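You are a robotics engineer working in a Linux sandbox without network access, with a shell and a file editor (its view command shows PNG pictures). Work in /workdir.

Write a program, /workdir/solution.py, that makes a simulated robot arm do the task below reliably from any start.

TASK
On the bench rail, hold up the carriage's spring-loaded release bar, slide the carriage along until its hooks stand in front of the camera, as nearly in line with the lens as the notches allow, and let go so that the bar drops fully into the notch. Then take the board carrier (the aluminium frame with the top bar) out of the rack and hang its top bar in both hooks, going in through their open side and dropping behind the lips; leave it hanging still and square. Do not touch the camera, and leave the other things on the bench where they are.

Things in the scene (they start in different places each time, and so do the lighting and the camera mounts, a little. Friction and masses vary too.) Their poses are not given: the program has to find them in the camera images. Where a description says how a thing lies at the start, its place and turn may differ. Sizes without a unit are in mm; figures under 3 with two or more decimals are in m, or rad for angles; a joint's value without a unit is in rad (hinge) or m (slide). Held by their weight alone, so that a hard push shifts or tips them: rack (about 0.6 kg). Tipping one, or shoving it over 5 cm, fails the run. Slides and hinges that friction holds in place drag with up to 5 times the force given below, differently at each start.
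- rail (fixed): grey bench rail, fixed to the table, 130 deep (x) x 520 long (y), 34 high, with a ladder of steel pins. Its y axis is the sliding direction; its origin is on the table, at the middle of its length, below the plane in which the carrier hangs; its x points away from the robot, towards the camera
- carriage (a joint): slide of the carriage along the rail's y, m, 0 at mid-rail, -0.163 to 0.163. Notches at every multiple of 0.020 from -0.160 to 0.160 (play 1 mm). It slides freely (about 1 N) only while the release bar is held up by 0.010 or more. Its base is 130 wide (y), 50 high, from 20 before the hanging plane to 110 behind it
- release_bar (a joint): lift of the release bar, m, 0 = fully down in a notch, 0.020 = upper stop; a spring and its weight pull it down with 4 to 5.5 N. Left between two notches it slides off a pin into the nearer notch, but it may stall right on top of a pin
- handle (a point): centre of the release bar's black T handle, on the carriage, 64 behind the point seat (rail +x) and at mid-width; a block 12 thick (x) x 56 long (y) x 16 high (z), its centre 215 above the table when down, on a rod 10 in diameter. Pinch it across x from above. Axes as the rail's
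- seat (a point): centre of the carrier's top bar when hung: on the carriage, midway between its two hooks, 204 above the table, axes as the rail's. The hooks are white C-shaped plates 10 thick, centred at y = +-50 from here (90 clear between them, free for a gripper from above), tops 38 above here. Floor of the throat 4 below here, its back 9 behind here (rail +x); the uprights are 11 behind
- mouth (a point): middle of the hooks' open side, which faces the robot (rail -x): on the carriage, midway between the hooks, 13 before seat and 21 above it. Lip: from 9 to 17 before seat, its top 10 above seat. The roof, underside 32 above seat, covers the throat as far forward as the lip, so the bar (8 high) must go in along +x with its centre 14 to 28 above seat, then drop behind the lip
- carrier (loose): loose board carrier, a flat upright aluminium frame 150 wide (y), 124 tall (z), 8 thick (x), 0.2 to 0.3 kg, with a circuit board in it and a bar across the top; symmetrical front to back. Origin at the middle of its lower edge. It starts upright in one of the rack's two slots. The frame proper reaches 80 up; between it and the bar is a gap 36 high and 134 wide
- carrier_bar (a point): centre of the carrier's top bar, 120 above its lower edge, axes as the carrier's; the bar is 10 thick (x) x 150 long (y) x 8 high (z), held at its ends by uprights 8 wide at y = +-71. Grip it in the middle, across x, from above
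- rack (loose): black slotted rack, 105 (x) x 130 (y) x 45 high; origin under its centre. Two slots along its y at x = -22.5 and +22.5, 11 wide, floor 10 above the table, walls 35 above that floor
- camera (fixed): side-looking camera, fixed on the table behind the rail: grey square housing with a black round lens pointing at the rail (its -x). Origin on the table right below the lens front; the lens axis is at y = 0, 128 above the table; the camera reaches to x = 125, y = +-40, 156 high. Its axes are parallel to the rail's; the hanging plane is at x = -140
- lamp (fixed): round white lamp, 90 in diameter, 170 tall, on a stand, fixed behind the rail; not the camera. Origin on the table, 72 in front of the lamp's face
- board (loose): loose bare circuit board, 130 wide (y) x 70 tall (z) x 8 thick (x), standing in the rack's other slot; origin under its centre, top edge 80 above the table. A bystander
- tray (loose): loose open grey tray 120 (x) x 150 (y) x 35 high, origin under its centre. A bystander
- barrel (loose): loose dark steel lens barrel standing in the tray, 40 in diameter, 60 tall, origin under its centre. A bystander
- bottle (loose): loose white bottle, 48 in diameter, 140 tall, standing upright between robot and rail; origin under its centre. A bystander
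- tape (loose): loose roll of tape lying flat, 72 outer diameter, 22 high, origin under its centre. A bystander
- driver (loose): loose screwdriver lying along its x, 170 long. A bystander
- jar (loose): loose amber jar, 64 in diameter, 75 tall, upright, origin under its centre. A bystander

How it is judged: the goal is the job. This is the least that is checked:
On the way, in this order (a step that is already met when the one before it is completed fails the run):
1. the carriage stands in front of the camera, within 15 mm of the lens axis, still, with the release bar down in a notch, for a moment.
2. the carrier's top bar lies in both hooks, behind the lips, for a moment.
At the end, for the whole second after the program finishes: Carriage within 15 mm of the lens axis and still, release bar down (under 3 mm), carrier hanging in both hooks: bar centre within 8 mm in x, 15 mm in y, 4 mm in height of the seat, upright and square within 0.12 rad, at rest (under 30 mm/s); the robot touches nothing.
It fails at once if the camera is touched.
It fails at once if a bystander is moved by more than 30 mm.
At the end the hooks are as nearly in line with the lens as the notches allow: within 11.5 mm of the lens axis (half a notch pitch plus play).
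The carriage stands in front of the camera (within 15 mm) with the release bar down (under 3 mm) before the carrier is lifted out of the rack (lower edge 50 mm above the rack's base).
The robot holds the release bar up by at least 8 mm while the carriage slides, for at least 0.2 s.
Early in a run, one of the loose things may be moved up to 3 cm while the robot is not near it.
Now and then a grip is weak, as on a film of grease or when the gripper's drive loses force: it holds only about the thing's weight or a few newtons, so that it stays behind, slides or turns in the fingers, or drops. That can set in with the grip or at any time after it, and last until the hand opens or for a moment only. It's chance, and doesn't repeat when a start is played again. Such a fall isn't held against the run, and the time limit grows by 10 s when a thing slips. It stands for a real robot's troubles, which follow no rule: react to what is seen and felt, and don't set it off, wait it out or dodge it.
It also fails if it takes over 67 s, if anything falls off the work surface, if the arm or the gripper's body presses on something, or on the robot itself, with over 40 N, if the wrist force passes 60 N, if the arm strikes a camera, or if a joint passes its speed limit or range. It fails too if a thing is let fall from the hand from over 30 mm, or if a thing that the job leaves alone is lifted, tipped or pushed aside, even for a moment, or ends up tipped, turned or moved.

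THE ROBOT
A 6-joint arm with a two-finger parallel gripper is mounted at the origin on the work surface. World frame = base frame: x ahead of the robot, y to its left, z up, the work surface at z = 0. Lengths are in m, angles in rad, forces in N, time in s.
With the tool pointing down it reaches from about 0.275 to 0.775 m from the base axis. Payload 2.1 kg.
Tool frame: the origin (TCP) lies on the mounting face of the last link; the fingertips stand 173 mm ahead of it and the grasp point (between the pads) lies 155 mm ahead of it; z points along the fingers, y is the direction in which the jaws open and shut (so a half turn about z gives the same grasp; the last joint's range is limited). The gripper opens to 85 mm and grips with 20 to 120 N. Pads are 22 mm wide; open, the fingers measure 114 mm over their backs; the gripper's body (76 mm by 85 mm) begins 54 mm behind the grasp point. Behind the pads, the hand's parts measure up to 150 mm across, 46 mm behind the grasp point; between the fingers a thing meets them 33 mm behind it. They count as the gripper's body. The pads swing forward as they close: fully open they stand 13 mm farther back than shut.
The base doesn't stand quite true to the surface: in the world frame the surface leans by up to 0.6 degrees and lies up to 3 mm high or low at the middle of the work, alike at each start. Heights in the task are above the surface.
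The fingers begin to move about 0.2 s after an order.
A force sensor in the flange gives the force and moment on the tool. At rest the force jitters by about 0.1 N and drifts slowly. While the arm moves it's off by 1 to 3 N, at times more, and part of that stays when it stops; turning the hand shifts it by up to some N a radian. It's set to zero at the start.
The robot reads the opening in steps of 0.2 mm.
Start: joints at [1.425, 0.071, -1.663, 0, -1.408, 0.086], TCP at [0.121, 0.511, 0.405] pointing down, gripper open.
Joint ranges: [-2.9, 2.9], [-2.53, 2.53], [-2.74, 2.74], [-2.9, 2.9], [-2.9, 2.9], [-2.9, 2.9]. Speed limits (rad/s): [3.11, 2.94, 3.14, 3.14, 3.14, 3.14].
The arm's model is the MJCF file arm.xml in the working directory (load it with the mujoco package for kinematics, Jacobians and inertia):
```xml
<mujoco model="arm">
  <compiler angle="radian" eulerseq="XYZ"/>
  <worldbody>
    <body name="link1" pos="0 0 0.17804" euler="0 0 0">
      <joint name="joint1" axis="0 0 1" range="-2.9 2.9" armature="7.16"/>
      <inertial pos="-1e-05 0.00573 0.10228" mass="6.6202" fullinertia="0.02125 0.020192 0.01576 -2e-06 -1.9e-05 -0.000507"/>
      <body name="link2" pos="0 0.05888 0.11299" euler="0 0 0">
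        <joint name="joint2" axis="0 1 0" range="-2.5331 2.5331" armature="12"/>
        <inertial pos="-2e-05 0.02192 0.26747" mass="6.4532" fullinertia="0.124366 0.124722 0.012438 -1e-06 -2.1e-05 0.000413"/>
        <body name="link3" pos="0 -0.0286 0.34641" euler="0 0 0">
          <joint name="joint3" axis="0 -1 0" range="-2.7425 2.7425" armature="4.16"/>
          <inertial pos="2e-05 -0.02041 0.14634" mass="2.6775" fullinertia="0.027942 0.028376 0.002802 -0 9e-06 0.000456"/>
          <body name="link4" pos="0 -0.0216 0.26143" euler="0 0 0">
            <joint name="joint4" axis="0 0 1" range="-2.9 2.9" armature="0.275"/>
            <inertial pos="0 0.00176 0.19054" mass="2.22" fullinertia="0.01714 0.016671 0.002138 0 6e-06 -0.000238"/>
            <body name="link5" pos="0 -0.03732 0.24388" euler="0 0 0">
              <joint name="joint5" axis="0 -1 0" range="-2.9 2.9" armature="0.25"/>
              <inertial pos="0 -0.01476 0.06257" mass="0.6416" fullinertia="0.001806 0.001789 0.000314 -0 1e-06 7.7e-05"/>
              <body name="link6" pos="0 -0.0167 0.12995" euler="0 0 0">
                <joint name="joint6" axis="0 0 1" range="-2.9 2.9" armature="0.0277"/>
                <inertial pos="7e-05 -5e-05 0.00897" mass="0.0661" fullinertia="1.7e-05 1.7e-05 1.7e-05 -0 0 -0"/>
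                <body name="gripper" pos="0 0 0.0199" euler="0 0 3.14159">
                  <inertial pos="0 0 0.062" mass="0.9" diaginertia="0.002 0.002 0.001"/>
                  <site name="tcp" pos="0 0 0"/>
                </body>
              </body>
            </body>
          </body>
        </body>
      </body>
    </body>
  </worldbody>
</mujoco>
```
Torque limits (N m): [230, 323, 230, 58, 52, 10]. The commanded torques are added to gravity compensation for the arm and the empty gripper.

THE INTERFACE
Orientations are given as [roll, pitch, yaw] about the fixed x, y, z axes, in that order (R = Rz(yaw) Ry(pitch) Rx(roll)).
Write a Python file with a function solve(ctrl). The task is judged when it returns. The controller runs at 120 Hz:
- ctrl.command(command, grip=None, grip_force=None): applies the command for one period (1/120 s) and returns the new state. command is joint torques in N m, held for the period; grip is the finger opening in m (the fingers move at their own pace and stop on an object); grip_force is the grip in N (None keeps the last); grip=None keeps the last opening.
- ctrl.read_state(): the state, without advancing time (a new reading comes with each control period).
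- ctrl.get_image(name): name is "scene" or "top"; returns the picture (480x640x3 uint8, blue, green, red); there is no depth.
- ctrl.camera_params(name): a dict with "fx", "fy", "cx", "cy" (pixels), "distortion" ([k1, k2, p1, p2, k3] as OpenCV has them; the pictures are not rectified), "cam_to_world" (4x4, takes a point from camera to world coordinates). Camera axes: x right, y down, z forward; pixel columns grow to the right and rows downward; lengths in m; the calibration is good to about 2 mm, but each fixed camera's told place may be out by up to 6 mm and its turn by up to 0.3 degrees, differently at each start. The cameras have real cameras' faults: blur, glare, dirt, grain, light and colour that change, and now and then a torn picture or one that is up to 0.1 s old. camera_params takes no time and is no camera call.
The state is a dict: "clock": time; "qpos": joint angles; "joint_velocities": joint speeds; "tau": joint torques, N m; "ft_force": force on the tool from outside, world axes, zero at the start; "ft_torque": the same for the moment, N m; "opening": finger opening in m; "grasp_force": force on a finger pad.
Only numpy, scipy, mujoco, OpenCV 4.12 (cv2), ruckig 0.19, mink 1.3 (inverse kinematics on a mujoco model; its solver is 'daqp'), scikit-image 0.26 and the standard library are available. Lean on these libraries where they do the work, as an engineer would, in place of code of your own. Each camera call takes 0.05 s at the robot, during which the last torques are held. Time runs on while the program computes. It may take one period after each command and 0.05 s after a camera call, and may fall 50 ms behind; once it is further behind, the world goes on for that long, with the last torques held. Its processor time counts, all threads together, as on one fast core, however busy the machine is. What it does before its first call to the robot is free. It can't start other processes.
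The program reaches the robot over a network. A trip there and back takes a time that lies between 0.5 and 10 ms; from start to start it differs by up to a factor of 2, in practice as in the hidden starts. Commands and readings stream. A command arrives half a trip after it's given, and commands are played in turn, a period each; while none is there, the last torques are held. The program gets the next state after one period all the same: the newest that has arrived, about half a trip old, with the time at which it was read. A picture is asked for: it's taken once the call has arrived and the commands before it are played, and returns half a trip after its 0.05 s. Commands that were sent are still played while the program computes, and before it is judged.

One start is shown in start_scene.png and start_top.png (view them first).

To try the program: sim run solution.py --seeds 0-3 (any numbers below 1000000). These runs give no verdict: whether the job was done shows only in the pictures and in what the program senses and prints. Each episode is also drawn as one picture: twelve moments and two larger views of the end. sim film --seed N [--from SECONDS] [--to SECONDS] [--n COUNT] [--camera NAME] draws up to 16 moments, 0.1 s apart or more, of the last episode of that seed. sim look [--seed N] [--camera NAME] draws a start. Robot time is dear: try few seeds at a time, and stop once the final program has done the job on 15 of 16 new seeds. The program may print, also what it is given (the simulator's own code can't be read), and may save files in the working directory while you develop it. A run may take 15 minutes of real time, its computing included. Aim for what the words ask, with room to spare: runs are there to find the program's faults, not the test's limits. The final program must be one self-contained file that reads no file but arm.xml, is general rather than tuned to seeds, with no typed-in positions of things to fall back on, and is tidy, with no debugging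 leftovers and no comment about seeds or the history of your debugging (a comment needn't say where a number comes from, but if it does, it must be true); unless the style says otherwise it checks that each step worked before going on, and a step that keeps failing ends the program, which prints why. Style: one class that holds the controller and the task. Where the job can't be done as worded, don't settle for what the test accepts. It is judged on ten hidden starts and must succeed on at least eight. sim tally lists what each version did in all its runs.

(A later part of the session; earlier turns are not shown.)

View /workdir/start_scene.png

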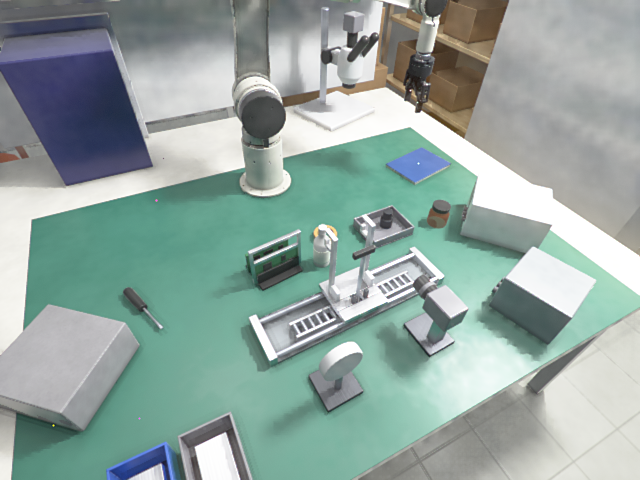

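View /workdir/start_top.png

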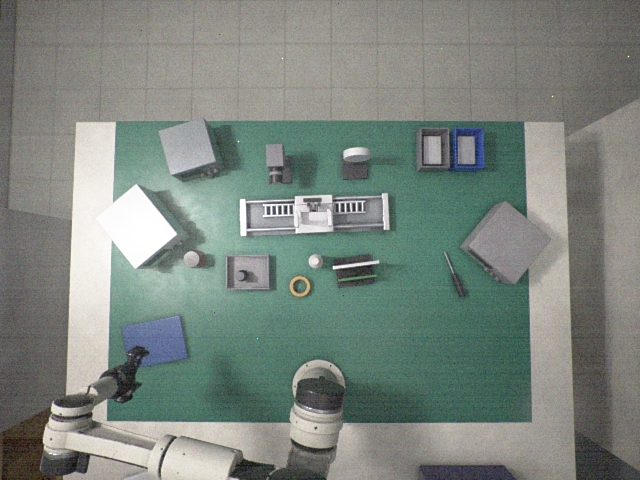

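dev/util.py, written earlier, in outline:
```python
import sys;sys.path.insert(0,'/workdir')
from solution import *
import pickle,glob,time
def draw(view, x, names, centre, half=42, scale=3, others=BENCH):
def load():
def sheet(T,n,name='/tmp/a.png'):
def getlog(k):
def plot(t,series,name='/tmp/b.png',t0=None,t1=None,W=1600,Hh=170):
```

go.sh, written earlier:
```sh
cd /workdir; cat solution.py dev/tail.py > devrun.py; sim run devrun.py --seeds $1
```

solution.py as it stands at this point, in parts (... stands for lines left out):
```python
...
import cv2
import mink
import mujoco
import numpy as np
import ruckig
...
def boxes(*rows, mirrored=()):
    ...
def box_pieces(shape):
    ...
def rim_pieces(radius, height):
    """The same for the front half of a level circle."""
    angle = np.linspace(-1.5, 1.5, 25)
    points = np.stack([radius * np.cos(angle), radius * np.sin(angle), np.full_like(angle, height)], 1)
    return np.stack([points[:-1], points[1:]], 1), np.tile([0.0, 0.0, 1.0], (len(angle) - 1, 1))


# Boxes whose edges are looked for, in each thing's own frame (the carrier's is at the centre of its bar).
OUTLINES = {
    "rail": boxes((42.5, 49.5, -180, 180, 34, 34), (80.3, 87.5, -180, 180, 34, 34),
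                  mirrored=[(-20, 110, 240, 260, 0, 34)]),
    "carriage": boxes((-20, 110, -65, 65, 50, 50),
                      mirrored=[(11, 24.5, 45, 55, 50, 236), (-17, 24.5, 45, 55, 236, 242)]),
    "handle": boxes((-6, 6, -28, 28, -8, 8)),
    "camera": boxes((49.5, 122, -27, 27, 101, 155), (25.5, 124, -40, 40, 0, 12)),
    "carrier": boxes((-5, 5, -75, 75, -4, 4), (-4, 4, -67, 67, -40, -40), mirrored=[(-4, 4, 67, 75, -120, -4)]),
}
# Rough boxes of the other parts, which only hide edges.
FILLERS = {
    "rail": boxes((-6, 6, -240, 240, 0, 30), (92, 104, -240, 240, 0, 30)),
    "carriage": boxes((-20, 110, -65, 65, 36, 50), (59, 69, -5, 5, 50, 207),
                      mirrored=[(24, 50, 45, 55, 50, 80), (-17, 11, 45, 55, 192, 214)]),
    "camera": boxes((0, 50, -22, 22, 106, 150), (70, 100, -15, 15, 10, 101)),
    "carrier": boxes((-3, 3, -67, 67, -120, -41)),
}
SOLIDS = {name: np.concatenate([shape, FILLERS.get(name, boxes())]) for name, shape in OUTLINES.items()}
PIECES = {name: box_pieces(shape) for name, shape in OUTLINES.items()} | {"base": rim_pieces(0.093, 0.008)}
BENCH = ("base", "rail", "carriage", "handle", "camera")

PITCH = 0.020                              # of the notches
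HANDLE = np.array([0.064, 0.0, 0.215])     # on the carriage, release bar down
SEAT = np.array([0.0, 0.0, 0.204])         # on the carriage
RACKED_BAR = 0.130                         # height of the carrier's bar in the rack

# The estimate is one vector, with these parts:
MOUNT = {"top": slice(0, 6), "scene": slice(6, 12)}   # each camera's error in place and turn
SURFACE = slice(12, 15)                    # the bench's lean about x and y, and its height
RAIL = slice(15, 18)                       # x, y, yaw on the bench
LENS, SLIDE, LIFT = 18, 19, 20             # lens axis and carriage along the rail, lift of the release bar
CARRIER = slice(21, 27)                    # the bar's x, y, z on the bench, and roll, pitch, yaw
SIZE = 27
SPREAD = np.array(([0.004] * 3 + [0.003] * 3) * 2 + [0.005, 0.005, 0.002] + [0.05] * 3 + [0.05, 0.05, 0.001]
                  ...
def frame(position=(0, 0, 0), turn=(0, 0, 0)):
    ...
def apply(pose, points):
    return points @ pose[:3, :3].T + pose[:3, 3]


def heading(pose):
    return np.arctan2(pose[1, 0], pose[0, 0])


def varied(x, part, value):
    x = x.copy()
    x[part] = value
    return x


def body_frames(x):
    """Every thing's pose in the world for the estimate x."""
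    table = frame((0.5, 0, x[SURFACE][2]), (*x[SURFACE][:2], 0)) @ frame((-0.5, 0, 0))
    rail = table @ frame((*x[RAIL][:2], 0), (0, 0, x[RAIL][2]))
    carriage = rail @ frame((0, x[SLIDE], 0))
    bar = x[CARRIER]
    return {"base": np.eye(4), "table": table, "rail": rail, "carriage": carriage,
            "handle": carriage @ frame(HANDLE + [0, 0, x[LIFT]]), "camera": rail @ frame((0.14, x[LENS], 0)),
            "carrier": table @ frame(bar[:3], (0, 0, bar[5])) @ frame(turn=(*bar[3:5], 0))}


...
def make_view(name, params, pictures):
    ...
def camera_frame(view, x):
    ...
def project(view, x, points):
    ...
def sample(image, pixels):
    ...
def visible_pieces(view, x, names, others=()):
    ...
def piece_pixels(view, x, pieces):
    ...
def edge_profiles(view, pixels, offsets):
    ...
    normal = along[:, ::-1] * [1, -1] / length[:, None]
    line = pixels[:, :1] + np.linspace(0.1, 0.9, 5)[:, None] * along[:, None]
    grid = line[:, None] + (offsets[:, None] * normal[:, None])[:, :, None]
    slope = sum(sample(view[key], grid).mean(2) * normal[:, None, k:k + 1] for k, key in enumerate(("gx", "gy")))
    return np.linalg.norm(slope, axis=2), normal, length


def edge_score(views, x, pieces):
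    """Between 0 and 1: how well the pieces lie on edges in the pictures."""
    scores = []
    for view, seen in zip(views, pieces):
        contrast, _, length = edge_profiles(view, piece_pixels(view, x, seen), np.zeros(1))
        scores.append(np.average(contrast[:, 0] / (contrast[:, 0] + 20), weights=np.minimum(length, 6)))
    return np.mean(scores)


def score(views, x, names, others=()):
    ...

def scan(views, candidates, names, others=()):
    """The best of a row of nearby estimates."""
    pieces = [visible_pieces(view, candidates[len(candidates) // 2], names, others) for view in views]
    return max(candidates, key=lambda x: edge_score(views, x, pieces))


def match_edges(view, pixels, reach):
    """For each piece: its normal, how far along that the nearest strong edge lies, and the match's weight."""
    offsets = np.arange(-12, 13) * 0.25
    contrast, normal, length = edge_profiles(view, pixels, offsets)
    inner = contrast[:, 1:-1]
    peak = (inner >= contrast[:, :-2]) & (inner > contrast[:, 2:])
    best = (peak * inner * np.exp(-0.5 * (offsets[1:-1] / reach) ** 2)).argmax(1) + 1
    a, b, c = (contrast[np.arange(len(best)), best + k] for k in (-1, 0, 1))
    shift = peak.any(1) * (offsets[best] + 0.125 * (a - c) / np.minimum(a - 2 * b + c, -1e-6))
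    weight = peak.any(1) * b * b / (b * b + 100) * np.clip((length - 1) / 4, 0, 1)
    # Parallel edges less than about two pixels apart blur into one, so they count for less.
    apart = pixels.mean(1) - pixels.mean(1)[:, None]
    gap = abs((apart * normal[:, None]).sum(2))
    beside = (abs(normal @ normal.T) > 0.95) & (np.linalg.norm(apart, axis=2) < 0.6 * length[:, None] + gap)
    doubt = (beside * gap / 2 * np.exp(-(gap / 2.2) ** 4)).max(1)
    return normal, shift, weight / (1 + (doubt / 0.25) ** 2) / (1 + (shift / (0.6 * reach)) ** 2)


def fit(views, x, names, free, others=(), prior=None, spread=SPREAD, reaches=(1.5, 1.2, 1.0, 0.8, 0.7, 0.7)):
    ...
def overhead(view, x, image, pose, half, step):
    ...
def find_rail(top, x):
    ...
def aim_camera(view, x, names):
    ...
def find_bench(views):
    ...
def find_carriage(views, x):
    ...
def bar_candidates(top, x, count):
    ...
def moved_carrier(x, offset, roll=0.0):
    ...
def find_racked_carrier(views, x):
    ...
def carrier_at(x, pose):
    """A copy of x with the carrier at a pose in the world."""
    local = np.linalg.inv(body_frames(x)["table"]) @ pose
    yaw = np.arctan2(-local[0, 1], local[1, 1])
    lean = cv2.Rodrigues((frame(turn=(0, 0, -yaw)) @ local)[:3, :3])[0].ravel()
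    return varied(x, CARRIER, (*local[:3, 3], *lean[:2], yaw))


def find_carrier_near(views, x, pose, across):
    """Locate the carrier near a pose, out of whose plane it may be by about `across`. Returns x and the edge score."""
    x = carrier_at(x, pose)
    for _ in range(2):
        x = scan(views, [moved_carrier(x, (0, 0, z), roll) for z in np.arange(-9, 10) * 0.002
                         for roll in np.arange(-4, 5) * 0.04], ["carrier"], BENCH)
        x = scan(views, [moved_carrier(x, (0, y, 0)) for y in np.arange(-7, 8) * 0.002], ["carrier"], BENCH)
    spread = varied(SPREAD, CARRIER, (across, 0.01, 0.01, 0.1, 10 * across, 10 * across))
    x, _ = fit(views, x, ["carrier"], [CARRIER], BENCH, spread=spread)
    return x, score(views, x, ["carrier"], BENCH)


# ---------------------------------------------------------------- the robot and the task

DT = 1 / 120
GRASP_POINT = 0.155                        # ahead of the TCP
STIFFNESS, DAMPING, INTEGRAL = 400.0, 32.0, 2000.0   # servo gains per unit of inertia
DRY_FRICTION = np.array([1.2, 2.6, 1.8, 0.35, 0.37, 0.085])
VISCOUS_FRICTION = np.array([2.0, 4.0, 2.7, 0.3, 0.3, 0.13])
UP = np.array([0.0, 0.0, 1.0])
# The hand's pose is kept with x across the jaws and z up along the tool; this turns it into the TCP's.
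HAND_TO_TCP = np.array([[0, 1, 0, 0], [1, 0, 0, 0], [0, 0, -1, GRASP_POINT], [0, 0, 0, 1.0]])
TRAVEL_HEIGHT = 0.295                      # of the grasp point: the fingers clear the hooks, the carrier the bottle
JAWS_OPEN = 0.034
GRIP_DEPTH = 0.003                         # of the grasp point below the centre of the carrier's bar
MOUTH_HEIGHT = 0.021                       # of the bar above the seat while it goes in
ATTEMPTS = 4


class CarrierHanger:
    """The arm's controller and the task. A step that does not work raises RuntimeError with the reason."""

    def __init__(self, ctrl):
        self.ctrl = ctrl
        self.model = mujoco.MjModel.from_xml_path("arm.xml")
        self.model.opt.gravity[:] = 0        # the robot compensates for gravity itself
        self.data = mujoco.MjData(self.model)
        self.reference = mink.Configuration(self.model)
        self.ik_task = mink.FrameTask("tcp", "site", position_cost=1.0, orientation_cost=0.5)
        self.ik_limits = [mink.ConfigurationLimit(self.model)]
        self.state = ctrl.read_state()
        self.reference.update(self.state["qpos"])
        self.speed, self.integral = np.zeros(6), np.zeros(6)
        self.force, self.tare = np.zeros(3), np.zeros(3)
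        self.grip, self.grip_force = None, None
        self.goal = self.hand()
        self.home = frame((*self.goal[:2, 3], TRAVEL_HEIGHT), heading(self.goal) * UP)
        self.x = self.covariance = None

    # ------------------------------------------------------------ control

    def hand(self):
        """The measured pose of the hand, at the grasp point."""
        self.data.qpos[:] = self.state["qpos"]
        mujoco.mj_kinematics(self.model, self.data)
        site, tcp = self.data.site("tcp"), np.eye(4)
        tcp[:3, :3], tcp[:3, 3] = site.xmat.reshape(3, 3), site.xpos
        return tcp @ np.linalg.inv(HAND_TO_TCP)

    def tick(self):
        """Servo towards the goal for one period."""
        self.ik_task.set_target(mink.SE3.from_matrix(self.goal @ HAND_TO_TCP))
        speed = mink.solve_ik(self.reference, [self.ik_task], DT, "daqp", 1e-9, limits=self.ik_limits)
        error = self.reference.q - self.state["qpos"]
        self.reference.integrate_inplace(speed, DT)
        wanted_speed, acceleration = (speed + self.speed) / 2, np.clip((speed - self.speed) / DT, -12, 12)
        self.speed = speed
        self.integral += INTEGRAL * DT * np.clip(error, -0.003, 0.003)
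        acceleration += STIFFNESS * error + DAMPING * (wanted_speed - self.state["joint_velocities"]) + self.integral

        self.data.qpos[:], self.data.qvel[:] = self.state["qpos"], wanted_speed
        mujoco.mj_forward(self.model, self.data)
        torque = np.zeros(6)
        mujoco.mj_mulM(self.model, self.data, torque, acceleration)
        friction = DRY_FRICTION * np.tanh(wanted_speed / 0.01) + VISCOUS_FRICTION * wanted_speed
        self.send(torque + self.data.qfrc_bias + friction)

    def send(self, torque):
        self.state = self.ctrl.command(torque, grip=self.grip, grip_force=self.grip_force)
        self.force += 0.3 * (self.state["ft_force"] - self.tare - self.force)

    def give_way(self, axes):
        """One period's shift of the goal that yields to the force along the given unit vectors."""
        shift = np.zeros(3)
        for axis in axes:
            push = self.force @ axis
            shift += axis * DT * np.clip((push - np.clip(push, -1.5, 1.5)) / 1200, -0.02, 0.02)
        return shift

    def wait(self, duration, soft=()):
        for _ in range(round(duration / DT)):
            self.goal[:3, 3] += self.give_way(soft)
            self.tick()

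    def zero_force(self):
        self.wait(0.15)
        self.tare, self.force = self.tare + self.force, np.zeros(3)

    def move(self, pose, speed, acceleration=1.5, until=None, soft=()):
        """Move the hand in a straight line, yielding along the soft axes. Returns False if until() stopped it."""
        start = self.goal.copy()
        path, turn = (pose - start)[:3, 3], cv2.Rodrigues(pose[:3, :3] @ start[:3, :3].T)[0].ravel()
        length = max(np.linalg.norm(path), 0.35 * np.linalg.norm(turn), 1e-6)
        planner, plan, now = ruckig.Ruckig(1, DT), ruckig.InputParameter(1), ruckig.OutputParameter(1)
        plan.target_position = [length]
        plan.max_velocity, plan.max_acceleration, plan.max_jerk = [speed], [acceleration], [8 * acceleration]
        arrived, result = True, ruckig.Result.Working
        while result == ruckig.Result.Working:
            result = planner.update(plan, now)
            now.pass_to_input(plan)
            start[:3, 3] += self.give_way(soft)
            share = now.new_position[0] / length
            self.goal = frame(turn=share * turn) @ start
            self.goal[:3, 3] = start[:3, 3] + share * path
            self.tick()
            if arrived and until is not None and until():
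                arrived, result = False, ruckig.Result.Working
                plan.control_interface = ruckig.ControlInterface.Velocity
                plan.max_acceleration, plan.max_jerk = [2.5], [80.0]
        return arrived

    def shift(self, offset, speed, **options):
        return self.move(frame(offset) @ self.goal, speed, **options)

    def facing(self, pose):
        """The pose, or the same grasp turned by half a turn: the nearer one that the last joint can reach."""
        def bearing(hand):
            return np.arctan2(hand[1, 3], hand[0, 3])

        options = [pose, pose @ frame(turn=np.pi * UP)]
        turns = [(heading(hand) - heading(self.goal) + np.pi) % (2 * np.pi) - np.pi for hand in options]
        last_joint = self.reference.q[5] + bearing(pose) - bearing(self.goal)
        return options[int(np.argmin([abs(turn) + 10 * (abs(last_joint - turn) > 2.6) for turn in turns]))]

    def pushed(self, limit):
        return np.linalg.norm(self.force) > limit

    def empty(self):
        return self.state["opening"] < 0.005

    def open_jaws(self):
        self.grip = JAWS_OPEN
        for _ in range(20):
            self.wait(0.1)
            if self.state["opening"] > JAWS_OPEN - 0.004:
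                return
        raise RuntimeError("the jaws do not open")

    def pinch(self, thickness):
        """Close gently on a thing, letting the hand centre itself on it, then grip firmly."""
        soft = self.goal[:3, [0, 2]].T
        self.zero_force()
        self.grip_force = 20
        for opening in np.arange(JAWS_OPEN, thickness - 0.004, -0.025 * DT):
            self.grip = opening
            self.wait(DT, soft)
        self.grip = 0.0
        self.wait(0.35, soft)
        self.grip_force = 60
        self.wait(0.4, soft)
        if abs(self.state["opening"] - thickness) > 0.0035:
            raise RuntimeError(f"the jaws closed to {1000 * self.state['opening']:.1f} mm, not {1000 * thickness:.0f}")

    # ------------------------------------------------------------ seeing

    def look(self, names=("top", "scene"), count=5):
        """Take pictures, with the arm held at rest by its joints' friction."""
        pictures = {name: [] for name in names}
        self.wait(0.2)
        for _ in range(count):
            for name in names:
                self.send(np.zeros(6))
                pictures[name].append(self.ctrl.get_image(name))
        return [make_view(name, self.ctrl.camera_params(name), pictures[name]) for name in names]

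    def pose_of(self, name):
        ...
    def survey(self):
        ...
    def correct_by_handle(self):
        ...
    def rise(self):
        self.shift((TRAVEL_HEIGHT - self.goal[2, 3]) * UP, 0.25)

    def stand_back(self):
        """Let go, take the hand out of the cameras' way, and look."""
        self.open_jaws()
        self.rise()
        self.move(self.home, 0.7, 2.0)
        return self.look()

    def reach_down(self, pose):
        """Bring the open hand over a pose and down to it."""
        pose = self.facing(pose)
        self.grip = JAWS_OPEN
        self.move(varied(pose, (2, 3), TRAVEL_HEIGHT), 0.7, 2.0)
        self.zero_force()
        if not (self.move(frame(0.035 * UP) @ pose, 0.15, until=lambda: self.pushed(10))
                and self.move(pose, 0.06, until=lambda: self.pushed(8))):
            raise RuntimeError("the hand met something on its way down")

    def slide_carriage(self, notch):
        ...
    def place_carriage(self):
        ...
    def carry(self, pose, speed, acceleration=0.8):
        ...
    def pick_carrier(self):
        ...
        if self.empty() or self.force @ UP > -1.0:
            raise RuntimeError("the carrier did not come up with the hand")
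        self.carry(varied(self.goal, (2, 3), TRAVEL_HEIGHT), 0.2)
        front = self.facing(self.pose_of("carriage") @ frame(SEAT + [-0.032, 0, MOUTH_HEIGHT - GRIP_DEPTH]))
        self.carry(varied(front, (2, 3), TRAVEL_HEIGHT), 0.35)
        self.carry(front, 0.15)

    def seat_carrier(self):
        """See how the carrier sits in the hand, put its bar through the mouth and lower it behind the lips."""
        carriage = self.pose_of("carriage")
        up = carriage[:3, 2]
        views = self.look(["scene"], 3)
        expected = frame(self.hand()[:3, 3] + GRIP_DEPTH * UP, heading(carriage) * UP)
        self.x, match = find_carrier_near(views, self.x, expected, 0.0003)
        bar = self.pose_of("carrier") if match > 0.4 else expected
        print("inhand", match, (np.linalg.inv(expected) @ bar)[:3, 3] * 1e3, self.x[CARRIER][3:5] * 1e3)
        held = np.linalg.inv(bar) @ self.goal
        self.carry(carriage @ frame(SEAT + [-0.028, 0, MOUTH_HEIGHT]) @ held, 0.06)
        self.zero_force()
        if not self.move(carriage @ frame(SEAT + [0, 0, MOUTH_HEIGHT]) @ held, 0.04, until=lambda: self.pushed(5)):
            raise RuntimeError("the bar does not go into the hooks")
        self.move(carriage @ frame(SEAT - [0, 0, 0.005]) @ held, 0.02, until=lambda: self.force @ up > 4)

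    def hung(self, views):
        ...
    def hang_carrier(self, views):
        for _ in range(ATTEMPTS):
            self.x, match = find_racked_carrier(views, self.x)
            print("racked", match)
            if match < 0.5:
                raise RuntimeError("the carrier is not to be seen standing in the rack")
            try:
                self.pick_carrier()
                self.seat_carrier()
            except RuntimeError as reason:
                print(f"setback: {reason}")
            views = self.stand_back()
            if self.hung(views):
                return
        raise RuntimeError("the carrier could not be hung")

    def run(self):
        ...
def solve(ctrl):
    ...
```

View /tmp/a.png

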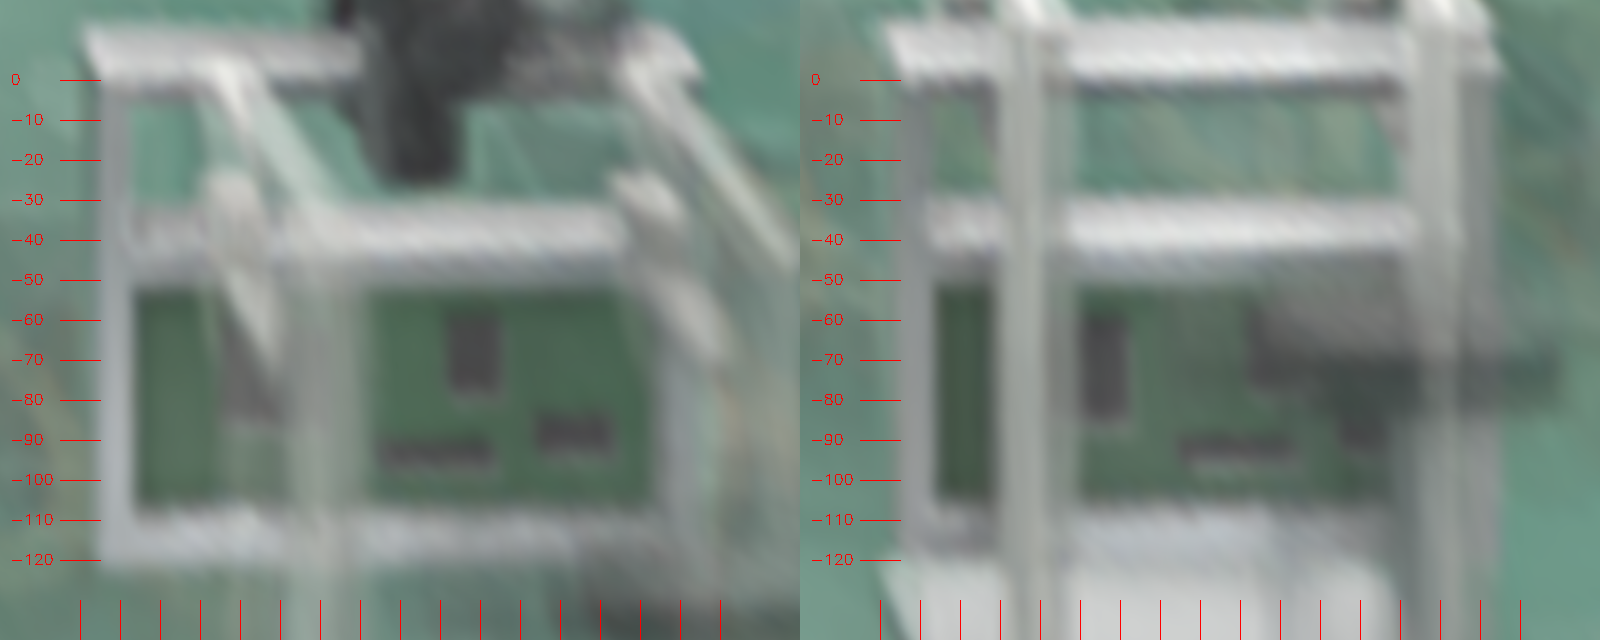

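```bash
cd /workdir; python - <<'E'
s=open('solution.py').read()
s=s.replace('''(-4, 4, -67, 67, -40, -40), mirrored=[(-4, 4, 67, 75, -120, -4)]),
}''','''(-4, 4, -67, 67, -50, -40), mirrored=[(-4, 4, 67, 75, -120, -4)]),
    "carrier foot": boxes((1, 4, -67, 67, -120, -110), (-4, -1, -67, 67, -120, -110)),
}''')
s=s.replace('boxes((-3, 3, -67, 67, -120, -41))','boxes((-0.3, 0.3, -67, 67, -120, -50))')
s=s.replace('''BENCH = ("base", "rail", "carriage", "handle", "camera")
''','''BENCH = ("base", "rail", "carriage", "handle", "camera")
WHOLE_CARRIER = ("carrier", "carrier foot")   # the rack hides the foot
''')
s=s.replace('''    bar = x[CARRIER]
''','''    bar = table @ frame(x[CARRIER][:3], (0, 0, x[CARRIER][5])) @ frame(turn=(*x[CARRIER][3:5], 0))
''').replace('''"carrier": table @ frame(bar[:3], (0, 0, bar[5])) @ frame(turn=(*bar[3:5], 0))}''','''"carrier": bar, "carrier foot": bar}''')
a=s.index('def find_carrier_near');b=s.index('# ---------------------------------------------------------------- the robot and')
s=s[:a]+'''def find_carrier_near(views, x, pose, heights, across):
    """Locate the carrier at one of the heights over a pose, and within about `across` of its plane."""
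    x = carrier_at(x, pose)
    x = scan(views, [moved_carrier(x, (0, y, z), roll) for z in heights for y in np.arange(-3, 4) * 0.0025
                     for roll in np.arange(-3, 4) * 0.04], WHOLE_CARRIER, BENCH)
    spread = varied(SPREAD, CARRIER, (across, 0.003, 0.003, 0.05, 10 * across, 10 * across))
    x, _ = fit(views, x, WHOLE_CARRIER, [CARRIER], BENCH, spread=spread, reaches=(1.0, 0.8, 0.7))
    return x, score(views, x, WHOLE_CARRIER, BENCH)


'''+s[b:]
open('solution.py','w').write(s)
E
cd dev; cat > t6.py <<'E'
from util import *
import os
for f in sorted(glob.glob('../logs/*.pkl')):
    k=os.path.basename(f)[:4]
    if k=='8120':continue
    L=getlog(k);t,V,x,h=L['views'][-2];x=L['x'];C=body_frames(x)['carriage'];seat=C@frame(SEAT)
    zc=L['p'][np.searchsorted(L['t'],[e for e in L['ev'] if e[0]=='seat_carrier'][-1][2]),2]
    E=frame(h[:3,3]+[0,0,.003],heading(C)*UP)
    t0=time.process_time();y,s=find_carrier_near(V,x,E,np.arange(-.02,.003,.002),.0003);t0=time.process_time()-t0
    out=[k,'touch %.1f'%((seat[2,3]-zc-.003)*1e3),(np.linalg.inv(E)@body_frames(y)['carrier'])[:3,3]*1e3,'%.0f %.2f'%(y[CARRIER][3]*1e3,s)]
    for i in(-1,1):
        V=L['views'][i][1];y,s=find_carrier_near(V,x,seat,np.arange(-.002,.017,.002),.003);e=np.linalg.inv(seat)@body_frames(y)['carrier']
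        out+=['|',e[:3,3]*1e3,'%.0f %.2f'%(np.linalg.norm(cv2.Rodrigues(e[:3,:3])[0])*1e3,s),'R%.2f'%find_racked_carrier(V,x)[1]]
    print(*out,'%.2f'%t0)
E
OMP_NUM_THREADS=1 python t6.py
```

```text
0775 touch -0.4 [ 0.  -0.1 -0.2] -5 0.53 | [ 0.  -0.5 -1.3] 11 0.64 R0.44 | [ 0.5  6.1 -3.3] 111 0.20 R0.73 0.22
0915 touch -0.4 [ 0.1 -0.7 -2.1] -3 0.42 | [-1.  -1.   4.6] 12 0.54 R0.33 | [-1.4  8.4  1.3] 148 0.22 R0.54 0.24
1014 touch -0.3 [-0.   0.5 -1.4] -4 0.48 | [-0.1 -0.5 -1.1] 9 0.58 R0.24 | [-0.6  9.5  3.3] 127 0.20 R0.65 0.41
1751 touch 0.5 [ 0.   0.6 -0.1] -2 0.60 | [ 0.6 -0.3 -0.6] 8 0.58 R0.50 | [-0.2  7.1 15. ] 104 0.17 R0.69 0.35
2625 touch -0.7 [ 0.  -0.3 -1.7] 11 0.63 | [-0.1  1.4  0.9] 25 0.62 R0.35 | [ 1.3  7.4 16.5] 126 0.21 R0.80 0.34
5450 touch -0.9 [ 0.  -1.8 -1. ] 17 0.65 | [ 0.5  1.4 -0.9] 8 0.62 R0.44 | [ 1.   4.7 -1.1] 125 0.26 R0.75 0.36
5453 touch -0.7 [ 0.  -0.4 -1.1] 3 0.58 | [0.4 0.1 0.1] 10 0.60 R0.27 | [-0.5  8.3 15.9] 140 0.23 R0.74 0.35
7796 touch -1.6 [-0.  -1.9 -1.1] 10 0.63 | [0.3 0.6 0.3] 10 0.59 R0.29 | [1.6 7.7 2.2] 111 0.27 R0.75 0.32
8165 touch -0.8 [ 0.  -1.8  1.6] 17 0.62 | [-0.4 -0.4 -0.1] 11 0.67 R0.46 | [-0.5  7.  16.8] 111 0.22 R0.73 0.34
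8413 touch -0.1 [ 0.1 -1.3 -1.5] 15 0.62 | [-0.8  0.1 -0.4] 12 0.47 R0.49 | [ 0.4  7.8 -2.9] 146 0.15 R0.69 0.29
8848 touch -5.2 [-0.1  0.7 -5.3] -2 0.59 | [-0.4  0.3 -0.6] 5 0.64 R0.37 | [-1.2  9.2  0. ] 145 0.19 R0.75 0.39
9580 touch -0.8 [-0.   0.3 -1.5] -4 0.62 | [ 0.3 -2.6  1.5] 15 0.58 R0.49 | [-1.1 -4.4 13.5] 137 0.33 R0.72 0.37
```

```bash
cd /workdir/dev; cat > t7.py <<'E'
from util import *
import os
def sc(V,x,names):
    o=[]
    for v in V:
        px=piece_pixels(v,x,visible_pieces(v,x,names,BENCH))
        c,_,l=edge_profiles(v,px,np.zeros(1));c=c[:,0];w=np.minimum(l,6)
        lo=np.maximum(px.min((0,1)).astype(int)-8,0);hi=px.max((0,1)).astype(int)+8
        g=np.sqrt((v['gx'][lo[1]:hi[1],lo[0]:hi[0]]**2+v['gy'][lo[1]:hi[1],lo[0]:hi[0]]**2).sum(2)).mean()
        o+=[np.average(c/(c+20),weights=w),np.average(c/(c+g+2),weights=w)]
    return np.array(o)*100
for f in sorted(glob.glob('../logs/*.pkl')):
    k=os.path.basename(f)[:4]
    if k=='8120':continue
    L=getlog(k);x=L['x'];o=[];P=[]
    for i in(0,1,-1):
        V=L['views'][i][1];y,s=find_racked_carrier(V,x if i else varied(x,SLIDE,0));o.append(sc(V,y,['carrier']));P.append(y[CARRIER][:2])
    seat=body_frames(x)['carriage']@frame(SEAT)
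    for i in(-1,1):
        V=L['views'][i][1];y,s=find_carrier_near(V,x,seat,np.arange(-.002,.017,.002),.003);o.append(sc(V,y,WHOLE_CARRIER))
    print(k,*[a.round().astype(int) for a in o],(P[1]-P[0])*1e3,(P[2]-P[0])*1e3)
E
OMP_NUM_THREADS=1 python t7.py
```

```text
0775 [86 83 62 60] [87 83 60 61] [64 68 25 33] [71 55 57 52] [20 13 20 20] [-0.1 -0.1] [-42.7 -10.9]
0915 [80 77 26 49] [80 77 27 49] [49 53 17 37] [52 40 56 57] [23 18 21 24] [ 0. -0.] [37.8  6.3]
1014 [83 81 56 57] [83 82 46 51] [37 34 11 14] [60 48 56 55] [13 10 26 26] [-0. -0.] [  98.9 -340.3]
1751 [79 80 60 59] [81 80 58 56] [65 73 35 36] [49 40 66 60] [15 11 20 19] [ 0.  -0.1] [ 45.2 -10.4]
2625 [86 83 72 70] [87 83 72 72] [48 47 22 24] [59 46 64 53] [21 15 21 17] [-0.  0.] [-14.7 116.8]
5450 [84 79 67 67] [84 79 67 67] [69 68 20 25] [57 46 68 56] [14 12 38 30] [-0.  0.] [-42.3  23.7]
5453 [84 79 63 62] [85 81 63 61] [46 51  7 11] [63 49 57 55] [21 14 25 26] [0.2 0.2] [ 86.5 866.1]
7796 [85 83 64 62] [85 83 64 62] [35 34 23 26] [54 45 64 57] [21 16 32 28] [-0.1  0. ] [137.  215.6]
8165 [82 81 63 65] [81 81 65 65] [57 61 35 43] [68 50 65 56] [22 14 23 19] [-0.1 -0. ] [40.6 26.1]
8413 [76 70 62 61] [76 70 62 61] [69 68 28 33] [32 28 62 59] [10  9 19 22] [-0.1  0. ] [-36.  23.]
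8848 [85 81 65 63] [85 81 64 63] [56 61 19 25] [70 55 59 55] [18 12 20 21] [-0.  0.] [-42.9   9.7]
9580 [84 79 59 52] [85 81 59 54] [66 70 31 29] [49 37 66 55] [27 19 39 33] [ 0.1 -0.1] [-41.9   5.6]
```

```bash
cd /workdir; python - <<'E'
s=open('solution.py').read()
def rep(a,b,new):
    global s
    i=s.index(a);j=s.index(b,i);s=s[:i]+new+s[j:]
def sub(a,b):
    global s
    assert a in s,a
    s=s.replace(a,b)
rep('def edge_score','def match_edges','''def edge_score(view, pixels, typical=20.0):
    """Between 0 and 1: how well the pieces lie on edges; 0.5 where these have the typical contrast."""
    contrast, _, length = edge_profiles(view, pixels, np.zeros(1))
    return np.average(contrast[:, 0] / (contrast[:, 0] + typical), weights=np.minimum(length, 6))


def score(views, x, names, others=()):
    """The edge score against the contrast round about, so that glare does not lower it."""
    scores = []
    for view in views:
        pixels = piece_pixels(view, x, visible_pieces(view, x, names, others))
        box = np.linspace(pixels.min((0, 1)) - 8, pixels.max((0, 1)) + 8, 40)
        around = np.stack(np.meshgrid(*box.T), -1)
        typical = np.sqrt(sum(sample(view[key], around) ** 2 for key in ("gx", "gy")).sum(2)).mean()
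        scores.append(edge_score(view, pixels, typical + 2))
    return np.mean(scores)


def scan(views, candidates, names, others=()):
    """The best of a set of nearby estimates."""
    pieces = [visible_pieces(view, candidates[len(candidates) // 2], names, others) for view in views]
    return max(candidates, key=lambda x: sum(edge_score(view, piece_pixels(view, x, seen))
                                             for view, seen in zip(views, pieces)))


''')
sub('''def varied(''','''def bearing(pose):
    return np.arctan2(pose[1, 3], pose[0, 3])


def varied(''')
rep('    def move(self','    def pushed','''    def move(self, pose, speed, acceleration=1.5, until=None, soft=(), swing=False):
        """Move the hand in a straight line, or swing it round the base, yielding along the soft axes.

        Returns False if until() stopped it."""
        start = self.goal.copy()
        arc = bearing(pose) - bearing(start) if swing else 0.0
        pose = frame(turn=-arc * UP) @ pose
        path, turn = (pose - start)[:3, 3], cv2.Rodrigues(pose[:3, :3] @ start[:3, :3].T)[0].ravel()
        length = max(np.linalg.norm(path), 0.5 * abs(arc), 0.4 * np.linalg.norm(turn), 1e-6)
        planner, plan, now = ruckig.Ruckig(1, DT), ruckig.InputParameter(1), ruckig.OutputParameter(1)
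        plan.target_position = [length]
        plan.max_velocity, plan.max_acceleration, plan.max_jerk = [speed], [acceleration], [8 * acceleration]
        arrived, result = True, ruckig.Result.Working
        while result == ruckig.Result.Working:
            result = planner.update(plan, now)
            now.pass_to_input(plan)
            start[:3, 3] += self.give_way(soft)
            share = now.new_position[0] / length
            on_line = varied(frame(turn=share * turn) @ start, np.s_[:3, 3], start[:3, 3] + share * path)
            self.goal = frame(turn=share * arc * UP) @ on_line
            self.tick()
            if arrived and until is not None and until():
                arrived, result = False, ruckig.Result.Working
                plan.control_interface = ruckig.ControlInterface.Velocity
                plan.max_acceleration, plan.max_jerk = [2.5], [80.0]
        return arrived

    def shift(self, offset, speed, **options):
        return self.move(frame(offset) @ self.goal, speed, **options)

    def facing(self, pose):
        """The pose, or the same grasp turned by half a turn: the nearer one that the last joint can reach."""
        options = [pose, pose @ frame(turn=np.pi * UP)]
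        turns = [(heading(hand) - heading(self.goal) + np.pi) % (2 * np.pi) - np.pi for hand in options]
        last_joint = self.reference.q[5] + bearing(pose) - bearing(self.goal)
        return options[int(np.argmin([abs(turn) + 10 * (abs(last_joint - turn) > 2.6) for turn in turns]))]

''')
sub('''            raise RuntimeError(f"the jaws closed to {1000 * self.state['opening']:.1f} mm, not {1000 * thickness:.0f}")
''','''            raise RuntimeError(f"the jaws closed to {1000 * self.state['opening']:.1f} mm, not {1000 * thickness:.0f}")
''')
rep('    def pinch','    # ------------------------------------------------------------ seeing','''    def pinch(self, thickness):
        """Close gently on a thing, letting the hand centre itself on it, then grip firmly."""
        soft = self.goal[:3, [0, 2]].T
        for _ in range(ATTEMPTS):
            self.zero_force()
            self.grip_force = 20
            for opening in np.arange(JAWS_OPEN, thickness - 0.004, -0.025 * DT):
                self.grip = opening
                self.wait(DT, soft)
            self.grip = 0.0
            self.wait(0.35, soft)
            self.grip_force = GRIP_FORCE
            self.wait(0.4, soft)
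            if abs(self.state["opening"] - thickness) > 0.0035:
                raise RuntimeError(f"the jaws closed to {self.state['opening']:.4f} m instead of {thickness}")
            if self.state["grasp_force"] > 0.85 * GRIP_FORCE:
                return
            print("setback: the grip is weak")
            self.open_jaws()
        raise RuntimeError("the grip stays weak")

''')
sub('JAWS_OPEN = 0.034\n','JAWS_OPEN = 0.034\nGRIP_FORCE = 60.0\n')
sub('GRIP_DEPTH = 0.003 ','GRIP_DEPTH = 0.006 ')
sub('MOUTH_HEIGHT = 0.021 ','MOUTH_HEIGHT = 0.022 ')
sub('self.move(self.home, 0.7, 2.0)','self.move(self.home, 0.7, 2.0, swing=True)')
sub('self.move(varied(pose, (2, 3), TRAVEL_HEIGHT), 0.7, 2.0)','self.move(aloft(pose), 0.7, 2.0, swing=True)')
sub('self.shift((TRAVEL_HEIGHT - self.goal[2, 3]) * UP, 0.25)','self.move(aloft(self.goal), 0.25)')
sub('self.home = frame((*self.goal[:2, 3], TRAVEL_HEIGHT), heading(self.goal) * UP)','self.home = aloft(self.goal)')
sub('''class CarrierHanger''','''def aloft(pose):
    return varied(pose, (2, 3), TRAVEL_HEIGHT)


class CarrierHanger''')
rep('    def carry','    def run','''    def carry(self, pose, speed, limit=12):
        """Move with the carrier in the hand. Returns False if it meets something."""
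        arrived = self.move(pose, speed, 0.7, until=lambda: self.empty() or self.pushed(limit))
        if self.empty():
            raise RuntimeError("the carrier slipped out of the hand")
        return arrived

    def in_hooks(self, across, height):
        """A pose of the carrier's bar relative to the seat."""
        return self.pose_of("carriage") @ frame(SEAT + [across, 0, height])

    def fetch_carrier(self):
        """Lift the pinched carrier out of the rack and bring it before the hooks' mouth."""
        self.shift(0.02 * UP, 0.08, until=lambda: self.pushed(15), soft=[self.goal[:3, 0]])
        self.wait(0.1)
        if self.empty() or self.force @ UP > -1.0 or self.state["grasp_force"] < 0.6 * GRIP_FORCE:
            raise RuntimeError("the carrier did not come up firmly with the hand")
        front = self.facing(self.in_hooks(BEFORE_MOUTH, MOUTH_HEIGHT - GRIP_DEPTH))
        if not (self.carry(aloft(self.goal), 0.3) and self.carry(aloft(front), 0.35) and self.carry(front, 0.2)):
            raise RuntimeError("the carrier met something on its way")

    def seen_in_hand(self, expected):
        """The pose of the carrier's bar after it may have slid or turned in the fingers, or None if not seen."""
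        x, match = find_carrier_near(self.look(["scene"], 3), self.x, expected, np.arange(-0.024, 0.003, 0.002), 0.0003)
        print("inhand", match, (np.linalg.inv(expected) @ body_frames(x)["carrier"])[:3, 3] * 1e3, x[CARRIER][3])
        return body_frames(x)["carrier"] if match > 0.38 else None

    def seat_carrier(self):
        """Put the bar through the mouth and lower it behind the lips."""
        front = self.in_hooks(BEFORE_MOUTH, MOUTH_HEIGHT)
        held = nominal = np.linalg.inv(front) @ self.goal      # the hand's pose relative to the bar
        for attempt in range(ATTEMPTS):
            self.zero_force()
            if self.carry(self.in_hooks(0, MOUTH_HEIGHT) @ held, 0.04, limit=4.5):
                up = front[:3, 2]
                self.move(self.in_hooks(0, -0.005) @ held, 0.02, until=lambda: self.force @ up > 4)
                return
            print("setback: the bar meets the hooks")
            self.carry(front @ held, 0.06, limit=20)
            # The carrier has moved in the fingers. Look how; failing that, feel for the mouth higher up.
            bar = self.seen_in_hand(self.goal @ np.linalg.inv(nominal)) if attempt == 0 else None
            held = frame(0.006 * UP) @ held if bar is None else np.linalg.inv(bar) @ self.goal
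            self.carry(front @ held, 0.06)
        raise RuntimeError("the bar does not go into the hooks")

    def put_back(self, grasp):
        """Stand the carrier in the rack again, where it was taken."""
        if np.linalg.norm((self.goal - grasp)[:2, 3]) > 0.01:
            self.move(aloft(self.goal), 0.15, 0.7)
            self.move(aloft(grasp), 0.35, 0.7)
            self.move(frame(0.07 * UP) @ grasp, 0.2, 0.7)
        self.zero_force()
        self.move(grasp, 0.04, until=lambda: self.pushed(5))

    def hung(self, views):
        """Whether the pictures show the carrier hanging square in both hooks."""
        seat = self.in_hooks(0, 0)
        x, match = find_carrier_near(views, self.x, seat, np.arange(-1, 2) * 0.002, 0.003)
        error = np.linalg.inv(seat) @ body_frames(x)["carrier"]
        print("hung", match, error[:3, 3] * 1e3, cv2.Rodrigues(error[:3, :3])[0].ravel() * 1e3)
        return (match > 0.35 and (abs(error[:3, 3]) < [0.007, 0.013, 0.004]).all()
                and np.linalg.norm(cv2.Rodrigues(error[:3, :3])[0]) < 0.1)

    def hang_carrier(self, views):
        """Take the carrier from the rack to the hooks, until the pictures show it hanging."""
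        touched = False
        for _ in range(ATTEMPTS):
            self.x, match = find_racked_carrier(views, self.x)
            print("racked", match)
            # Once handled it may have left the rack, and the bare board must not be taken for it.
            if match < (0.57 if touched else 0.45):
                print("setback: the carrier is not to be seen standing in the rack")
                views = self.look()
            else:
                bar, grasp, touched = self.pose_of("carrier"), None, True
                try:
                    self.reach_down(frame(bar[:3, 3] - GRIP_DEPTH * UP, heading(bar) * UP))
                    self.pinch(0.010)
                    grasp = self.goal.copy()
                    self.fetch_carrier()
                    self.seat_carrier()
                except RuntimeError as reason:
                    print(f"setback: {reason}")
                    if grasp is not None and not self.empty():
                        self.put_back(grasp)
                views = self.stand_back()
            if touched and self.hung(views):
                return
        raise RuntimeError("the carrier could not be hung")

''')
sub('ATTEMPTS = 4\n','BEFORE_MOUTH = -0.031                      # of the bar from the seat, across the rail, before it goes in\nATTEMPTS = 4\n')
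open('solution.py','w').write(s)
E
sed -i "s/'pose_of',/'pose_of','in_hooks',/" dev/tail.py
cd dev; cat > t8.py <<'E'
from util import *
for V in load():
    x,C=find_bench(V);print(np.array([score(V,x,[n],BENCH) for n in BENCH])*100,'%.2f'%find_racked_carrier(V,x)[1])
E
python t8.py; cd ..; bash go.sh 24-31 | grep -v drawn
```

```text
[83.6 73.5 59.5 58.  66.3] 0.76
[82.1 75.3 61.2 56.9 66.8] 0.74
[85.2 72.7 64.8 52.4 62.6] 0.71
[82.2 73.2 59.7 58.6 66.6] 0.68
[86.  73.5 65.1 56.2 67.5] 0.69
[83.4 71.4 58.1 61.9 66. ] 0.68
[80.2 73.9 59.9 52.7 64.9] 0.71
[85.2 77.2 63.7 63.8 63.9] 0.71
[83.8 69.9 53.  56.2 60.1] 0.73
[84.  72.4 59.4 55.7 70. ] 0.70
[83.2 74.8 59.2 49.9 65.7] 0.65
[85.9 77.  62.2 59.5 67. ] 0.74
[80.9 73.3 55.4 57.1 65.8] 0.64
[84.7 74.2 62.2 58.5 67.7] 0.71
[85.4 70.3 62.7 52.5 65.6] 0.71
[85.4 75.  63.1 66.3 66.2] 0.74
seed 24: ran (31.37 s, 1.29 s of it while the program computed)
  peaks (forces smoothed over 0.04 s; joint_speed as a share of its limit): {'wrist_N': 12.14, 'joint_speed': 0.53}
  printed:
    log 2529
     1.87-10.76 slide_carriage  F [-1.8 -4.1  7.8] open 10.9 p [598.9  90.9 213.4] gf 67
    racked 0.7355003005663554
    20.39-24.51 fetch_carrier   F [-0.2 -0.1 -2.6] open 8.8 p [503.6  91.  218.3] gf 59
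    24.51-26.73 seat_carrier    F [-2.1  0.9 12.2] open 8.8 p [534.7  91.  197.4] gf 60
    hung 0.5184502497563859 [-1.   0.5 -2.3] [ 9.  -1.8  1.3]
    x [  -1.    -0.8   -1.8  535.1  -30.7    2.5  128.   121.5   -0.4  394.6 -276.5  129.6   -0.2    1.9 -136.5]
    done: the carrier hangs in front of the camera
seed 25: ran (31.63 s, 1.24 s of it while the program computed)
  peaks (forces smoothed over 0.04 s; joint_speed as a share of its limit): {'wrist_N': 9.32, 'joint_speed': 0.51}
  printed:
    log 7201
     1.81-10.96 slide_carriage  F [-0.7 -3.7  1.5] open 10.9 p [ 623.8 -137.   213.3] gf 66
    racked 0.6777233977732775
    20.88-24.50 fetch_carrier   F [ 0.1 -0.3 -2.7] open 8.8 p [ 528.4 -133.3  219. ] gf 59
    24.50-26.71 seat_carrier    F [-2.2  0.4 12. ] open 8.8 p [ 559.4 -134.3  198.2] gf 60
    hung 0.5532159300850902 [-0.7 -0.2 -0.5] [-0.5 -4.3  1.2]
    x [   1.     3.3   -1.   563.3    4.6  -33.2 -130.8 -138.9   -0.   435.6 -322.5  130.2    0.3   -4.8 -456.7]
    done: the carrier hangs in front of the camera
seed 26: ran (30.4 s, 1.19 s of it while the program computed)
  peaks (forces smoothed over 0.04 s; joint_speed as a share of its limit): {'wrist_N': 9.75, 'joint_speed': 0.53}
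  printed:
    log 6868
     1.82-10.57 slide_carriage  F [-1.6 -3.7  5.9] open 10.9 p [593.5 -16.3 213.3] gf 66
    racked 0.7467399110969427
    19.47-23.35 fetch_carrier   F [-0.1  0.2 -2.6] open 8.8 p [498.4 -21.6 218.2] gf 58
    23.35-25.62 seat_carrier    F [-2.   0.7 11.9] open 8.8 p [529.4 -20.5 196.4] gf 59
    hung 0.5614414883618175 [-2.2 -0.2 -3.1] [ 5.2 -8.3 18.9]
    x [  -0.5   -1.1   -2.   534.8 -120.9   52.2  109.6  100.7    0.6  498.   282.4  130.7    0.2    8.7 -144.5]
    done: the carrier hangs in front of the camera
seed 27: ran (31.0 s, 1.29 s of it while the program computed)
  peaks (forces smoothed over 0.04 s; joint_speed as a share of its limit): {'wrist_N': 10.53, 'joint_speed': 0.51}
  printed:
    log 1044
     1.90-10.25 slide_carriage  F [ 0.1 -3.8  6.6] open 10.7 p [551.2  67.5 216.1] gf 66
    racked 0.714584679205089
    19.92-24.10 fetch_carrier   F [ 0.7  1.1 -2.3] open 8.6 p [456.   71.3 221. ] gf 59
    24.10-26.30 seat_carrier    F [-2.3  1.1 12.4] open 8.6 p [487.2  69.7 200.5] gf 60
    hung 0.5918832719744131 [ 1.  -0.4  1.8] [-27.7   4.3  12. ]
    x [  -0.7    0.3    0.8  483.8  -11.6  -39.5   85.5   81.4   -0.8  315.1 -320.9  129.8    0.6   -3.3 -686.6]
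    done: the carrier hangs in front of the camera
seed 28: ran (31.12 s, 1.1 s of it while the program computed)
  peaks (forces smoothed over 0.04 s; joint_speed as a share of its limit): {'wrist_N': 10.16, 'joint_speed': 0.54}
  printed:
    log 8732
     1.77-10.70 slide_carriage  F [-0.2 -3.8  0.8] open 10.9 p [ 616.6 -123.9  214.4] gf 66
    racked 0.755934067068498
    20.44-23.98 fetch_carrier   F [-0.2 -0.5 -2.6] open 8.8 p [ 522.4 -113.4  219.9] gf 59
    23.98-26.22 seat_carrier    F [-2.5  0.2 12.4] open 8.8 p [ 553.2 -116.8  198.6] gf 60
    hung 0.5718139250163086 [ 0.6 -0.2  0.2] [ 6.6  1.6 -4. ]
    x [   2.1    3.2   -0.   565.5    2.1 -109.1 -117.5 -119.    -0.2  432.5 -221.1  130.    -0.     6.2  347.7]
    done: the carrier hangs in front of the camera
seed 29: ran (29.52 s, 1.38 s of it while the program computed)
  peaks (forces smoothed over 0.04 s; joint_speed as a share of its limit): {'wrist_N': 6.03, 'joint_speed': 0.54}
  printed:
    log 2545
     1.98- 9.93 slide_carriage  F [ 0.8 -4.2  1.5] open 10.9 p [617.7  10.3 213.8] gf 66
    racked 0.6877274227043289
    18.92-22.49 fetch_carrier   F [-0.  -0.4 -3.1] open 8.8 p [522.9  16.  218.8] gf 59
    22.49-24.77 seat_carrier    F [-1.3 -0.2  7.7] open 8.8 p [553.9  14.2 196.5] gf 60
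    hung 0.4909463812068224 [-0.1  0.4  0.4] [-3.6 -2.8 -2.5]
    x [  1.3   1.6  -1.3 550.1 -46.6 -56.9  63.4  61.2   2.2 432.1 189.5 129.2   0.1  -2.4  11.4]
    done: the carrier hangs in front of the camera
seed 30: ran (31.08 s, 1.12 s of it while the program computed)
  peaks (forces smoothed over 0.04 s; joint_speed as a share of its limit): {'wrist_N': 10.33, 'joint_speed': 0.55}
  printed:
    log 8463
     1.84-10.47 slide_carriage  F [0.4 3.6 7.2] open 10.9 p [540.4 125.2 213.8] gf 67
    racked 0.7527389519562663
    20.03-24.32 fetch_carrier   F [-0.3  0.4 -2.9] open 8.8 p [445.4 124.  218.8] gf 59
    24.32-26.53 seat_carrier    F [-2.1  0.2 12.9] open 8.8 p [476.5 124.6 198.1] gf 60
    hung 0.5253461171307388 [-0.3 -1.2 -0.7] [25.6 -0.3  2.5]
    x [  -0.5    0.9   -1.4  478.4   25.1   21.    96.9   99.4   -0.3  396.3 -321.5  130.     0.     4.4  344.2]
    done: the carrier hangs in front of the camera
seed 31: ran (31.82 s, 1.22 s of it while the program computed)
  peaks (forces smoothed over 0.04 s; joint_speed as a share of its limit): {'wrist_N': 9.13, 'joint_speed': 0.53}
  printed:
    log 9222
     1.81-10.95 slide_carriage  F [-2.2 -3.7  4.3] open 10.9 p [641.4 117.8 215.4] gf 66
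    racked 0.724200894759852
    20.67-25.03 fetch_carrier   F [-0.3  0.2 -2.3] open 8.8 p [546.2 119.5 220.1] gf 59
    25.03-27.25 seat_carrier    F [-2.3 -0.3 11.4] open 8.8 p [577.3 119.4 199.3] gf 60
    hung 0.5059636401407256 [0.3 1.2 0.9] [  4.    0.8 -11.8]
    x [   1.2   -2.8   -0.3  576.9  -21.9   -6.4  148.4  141.4    0.6  337.1 -304.2  130.5   -0.8    8.3 -290.1]
    done: the carrier hangs in front of the camera
8 run
```

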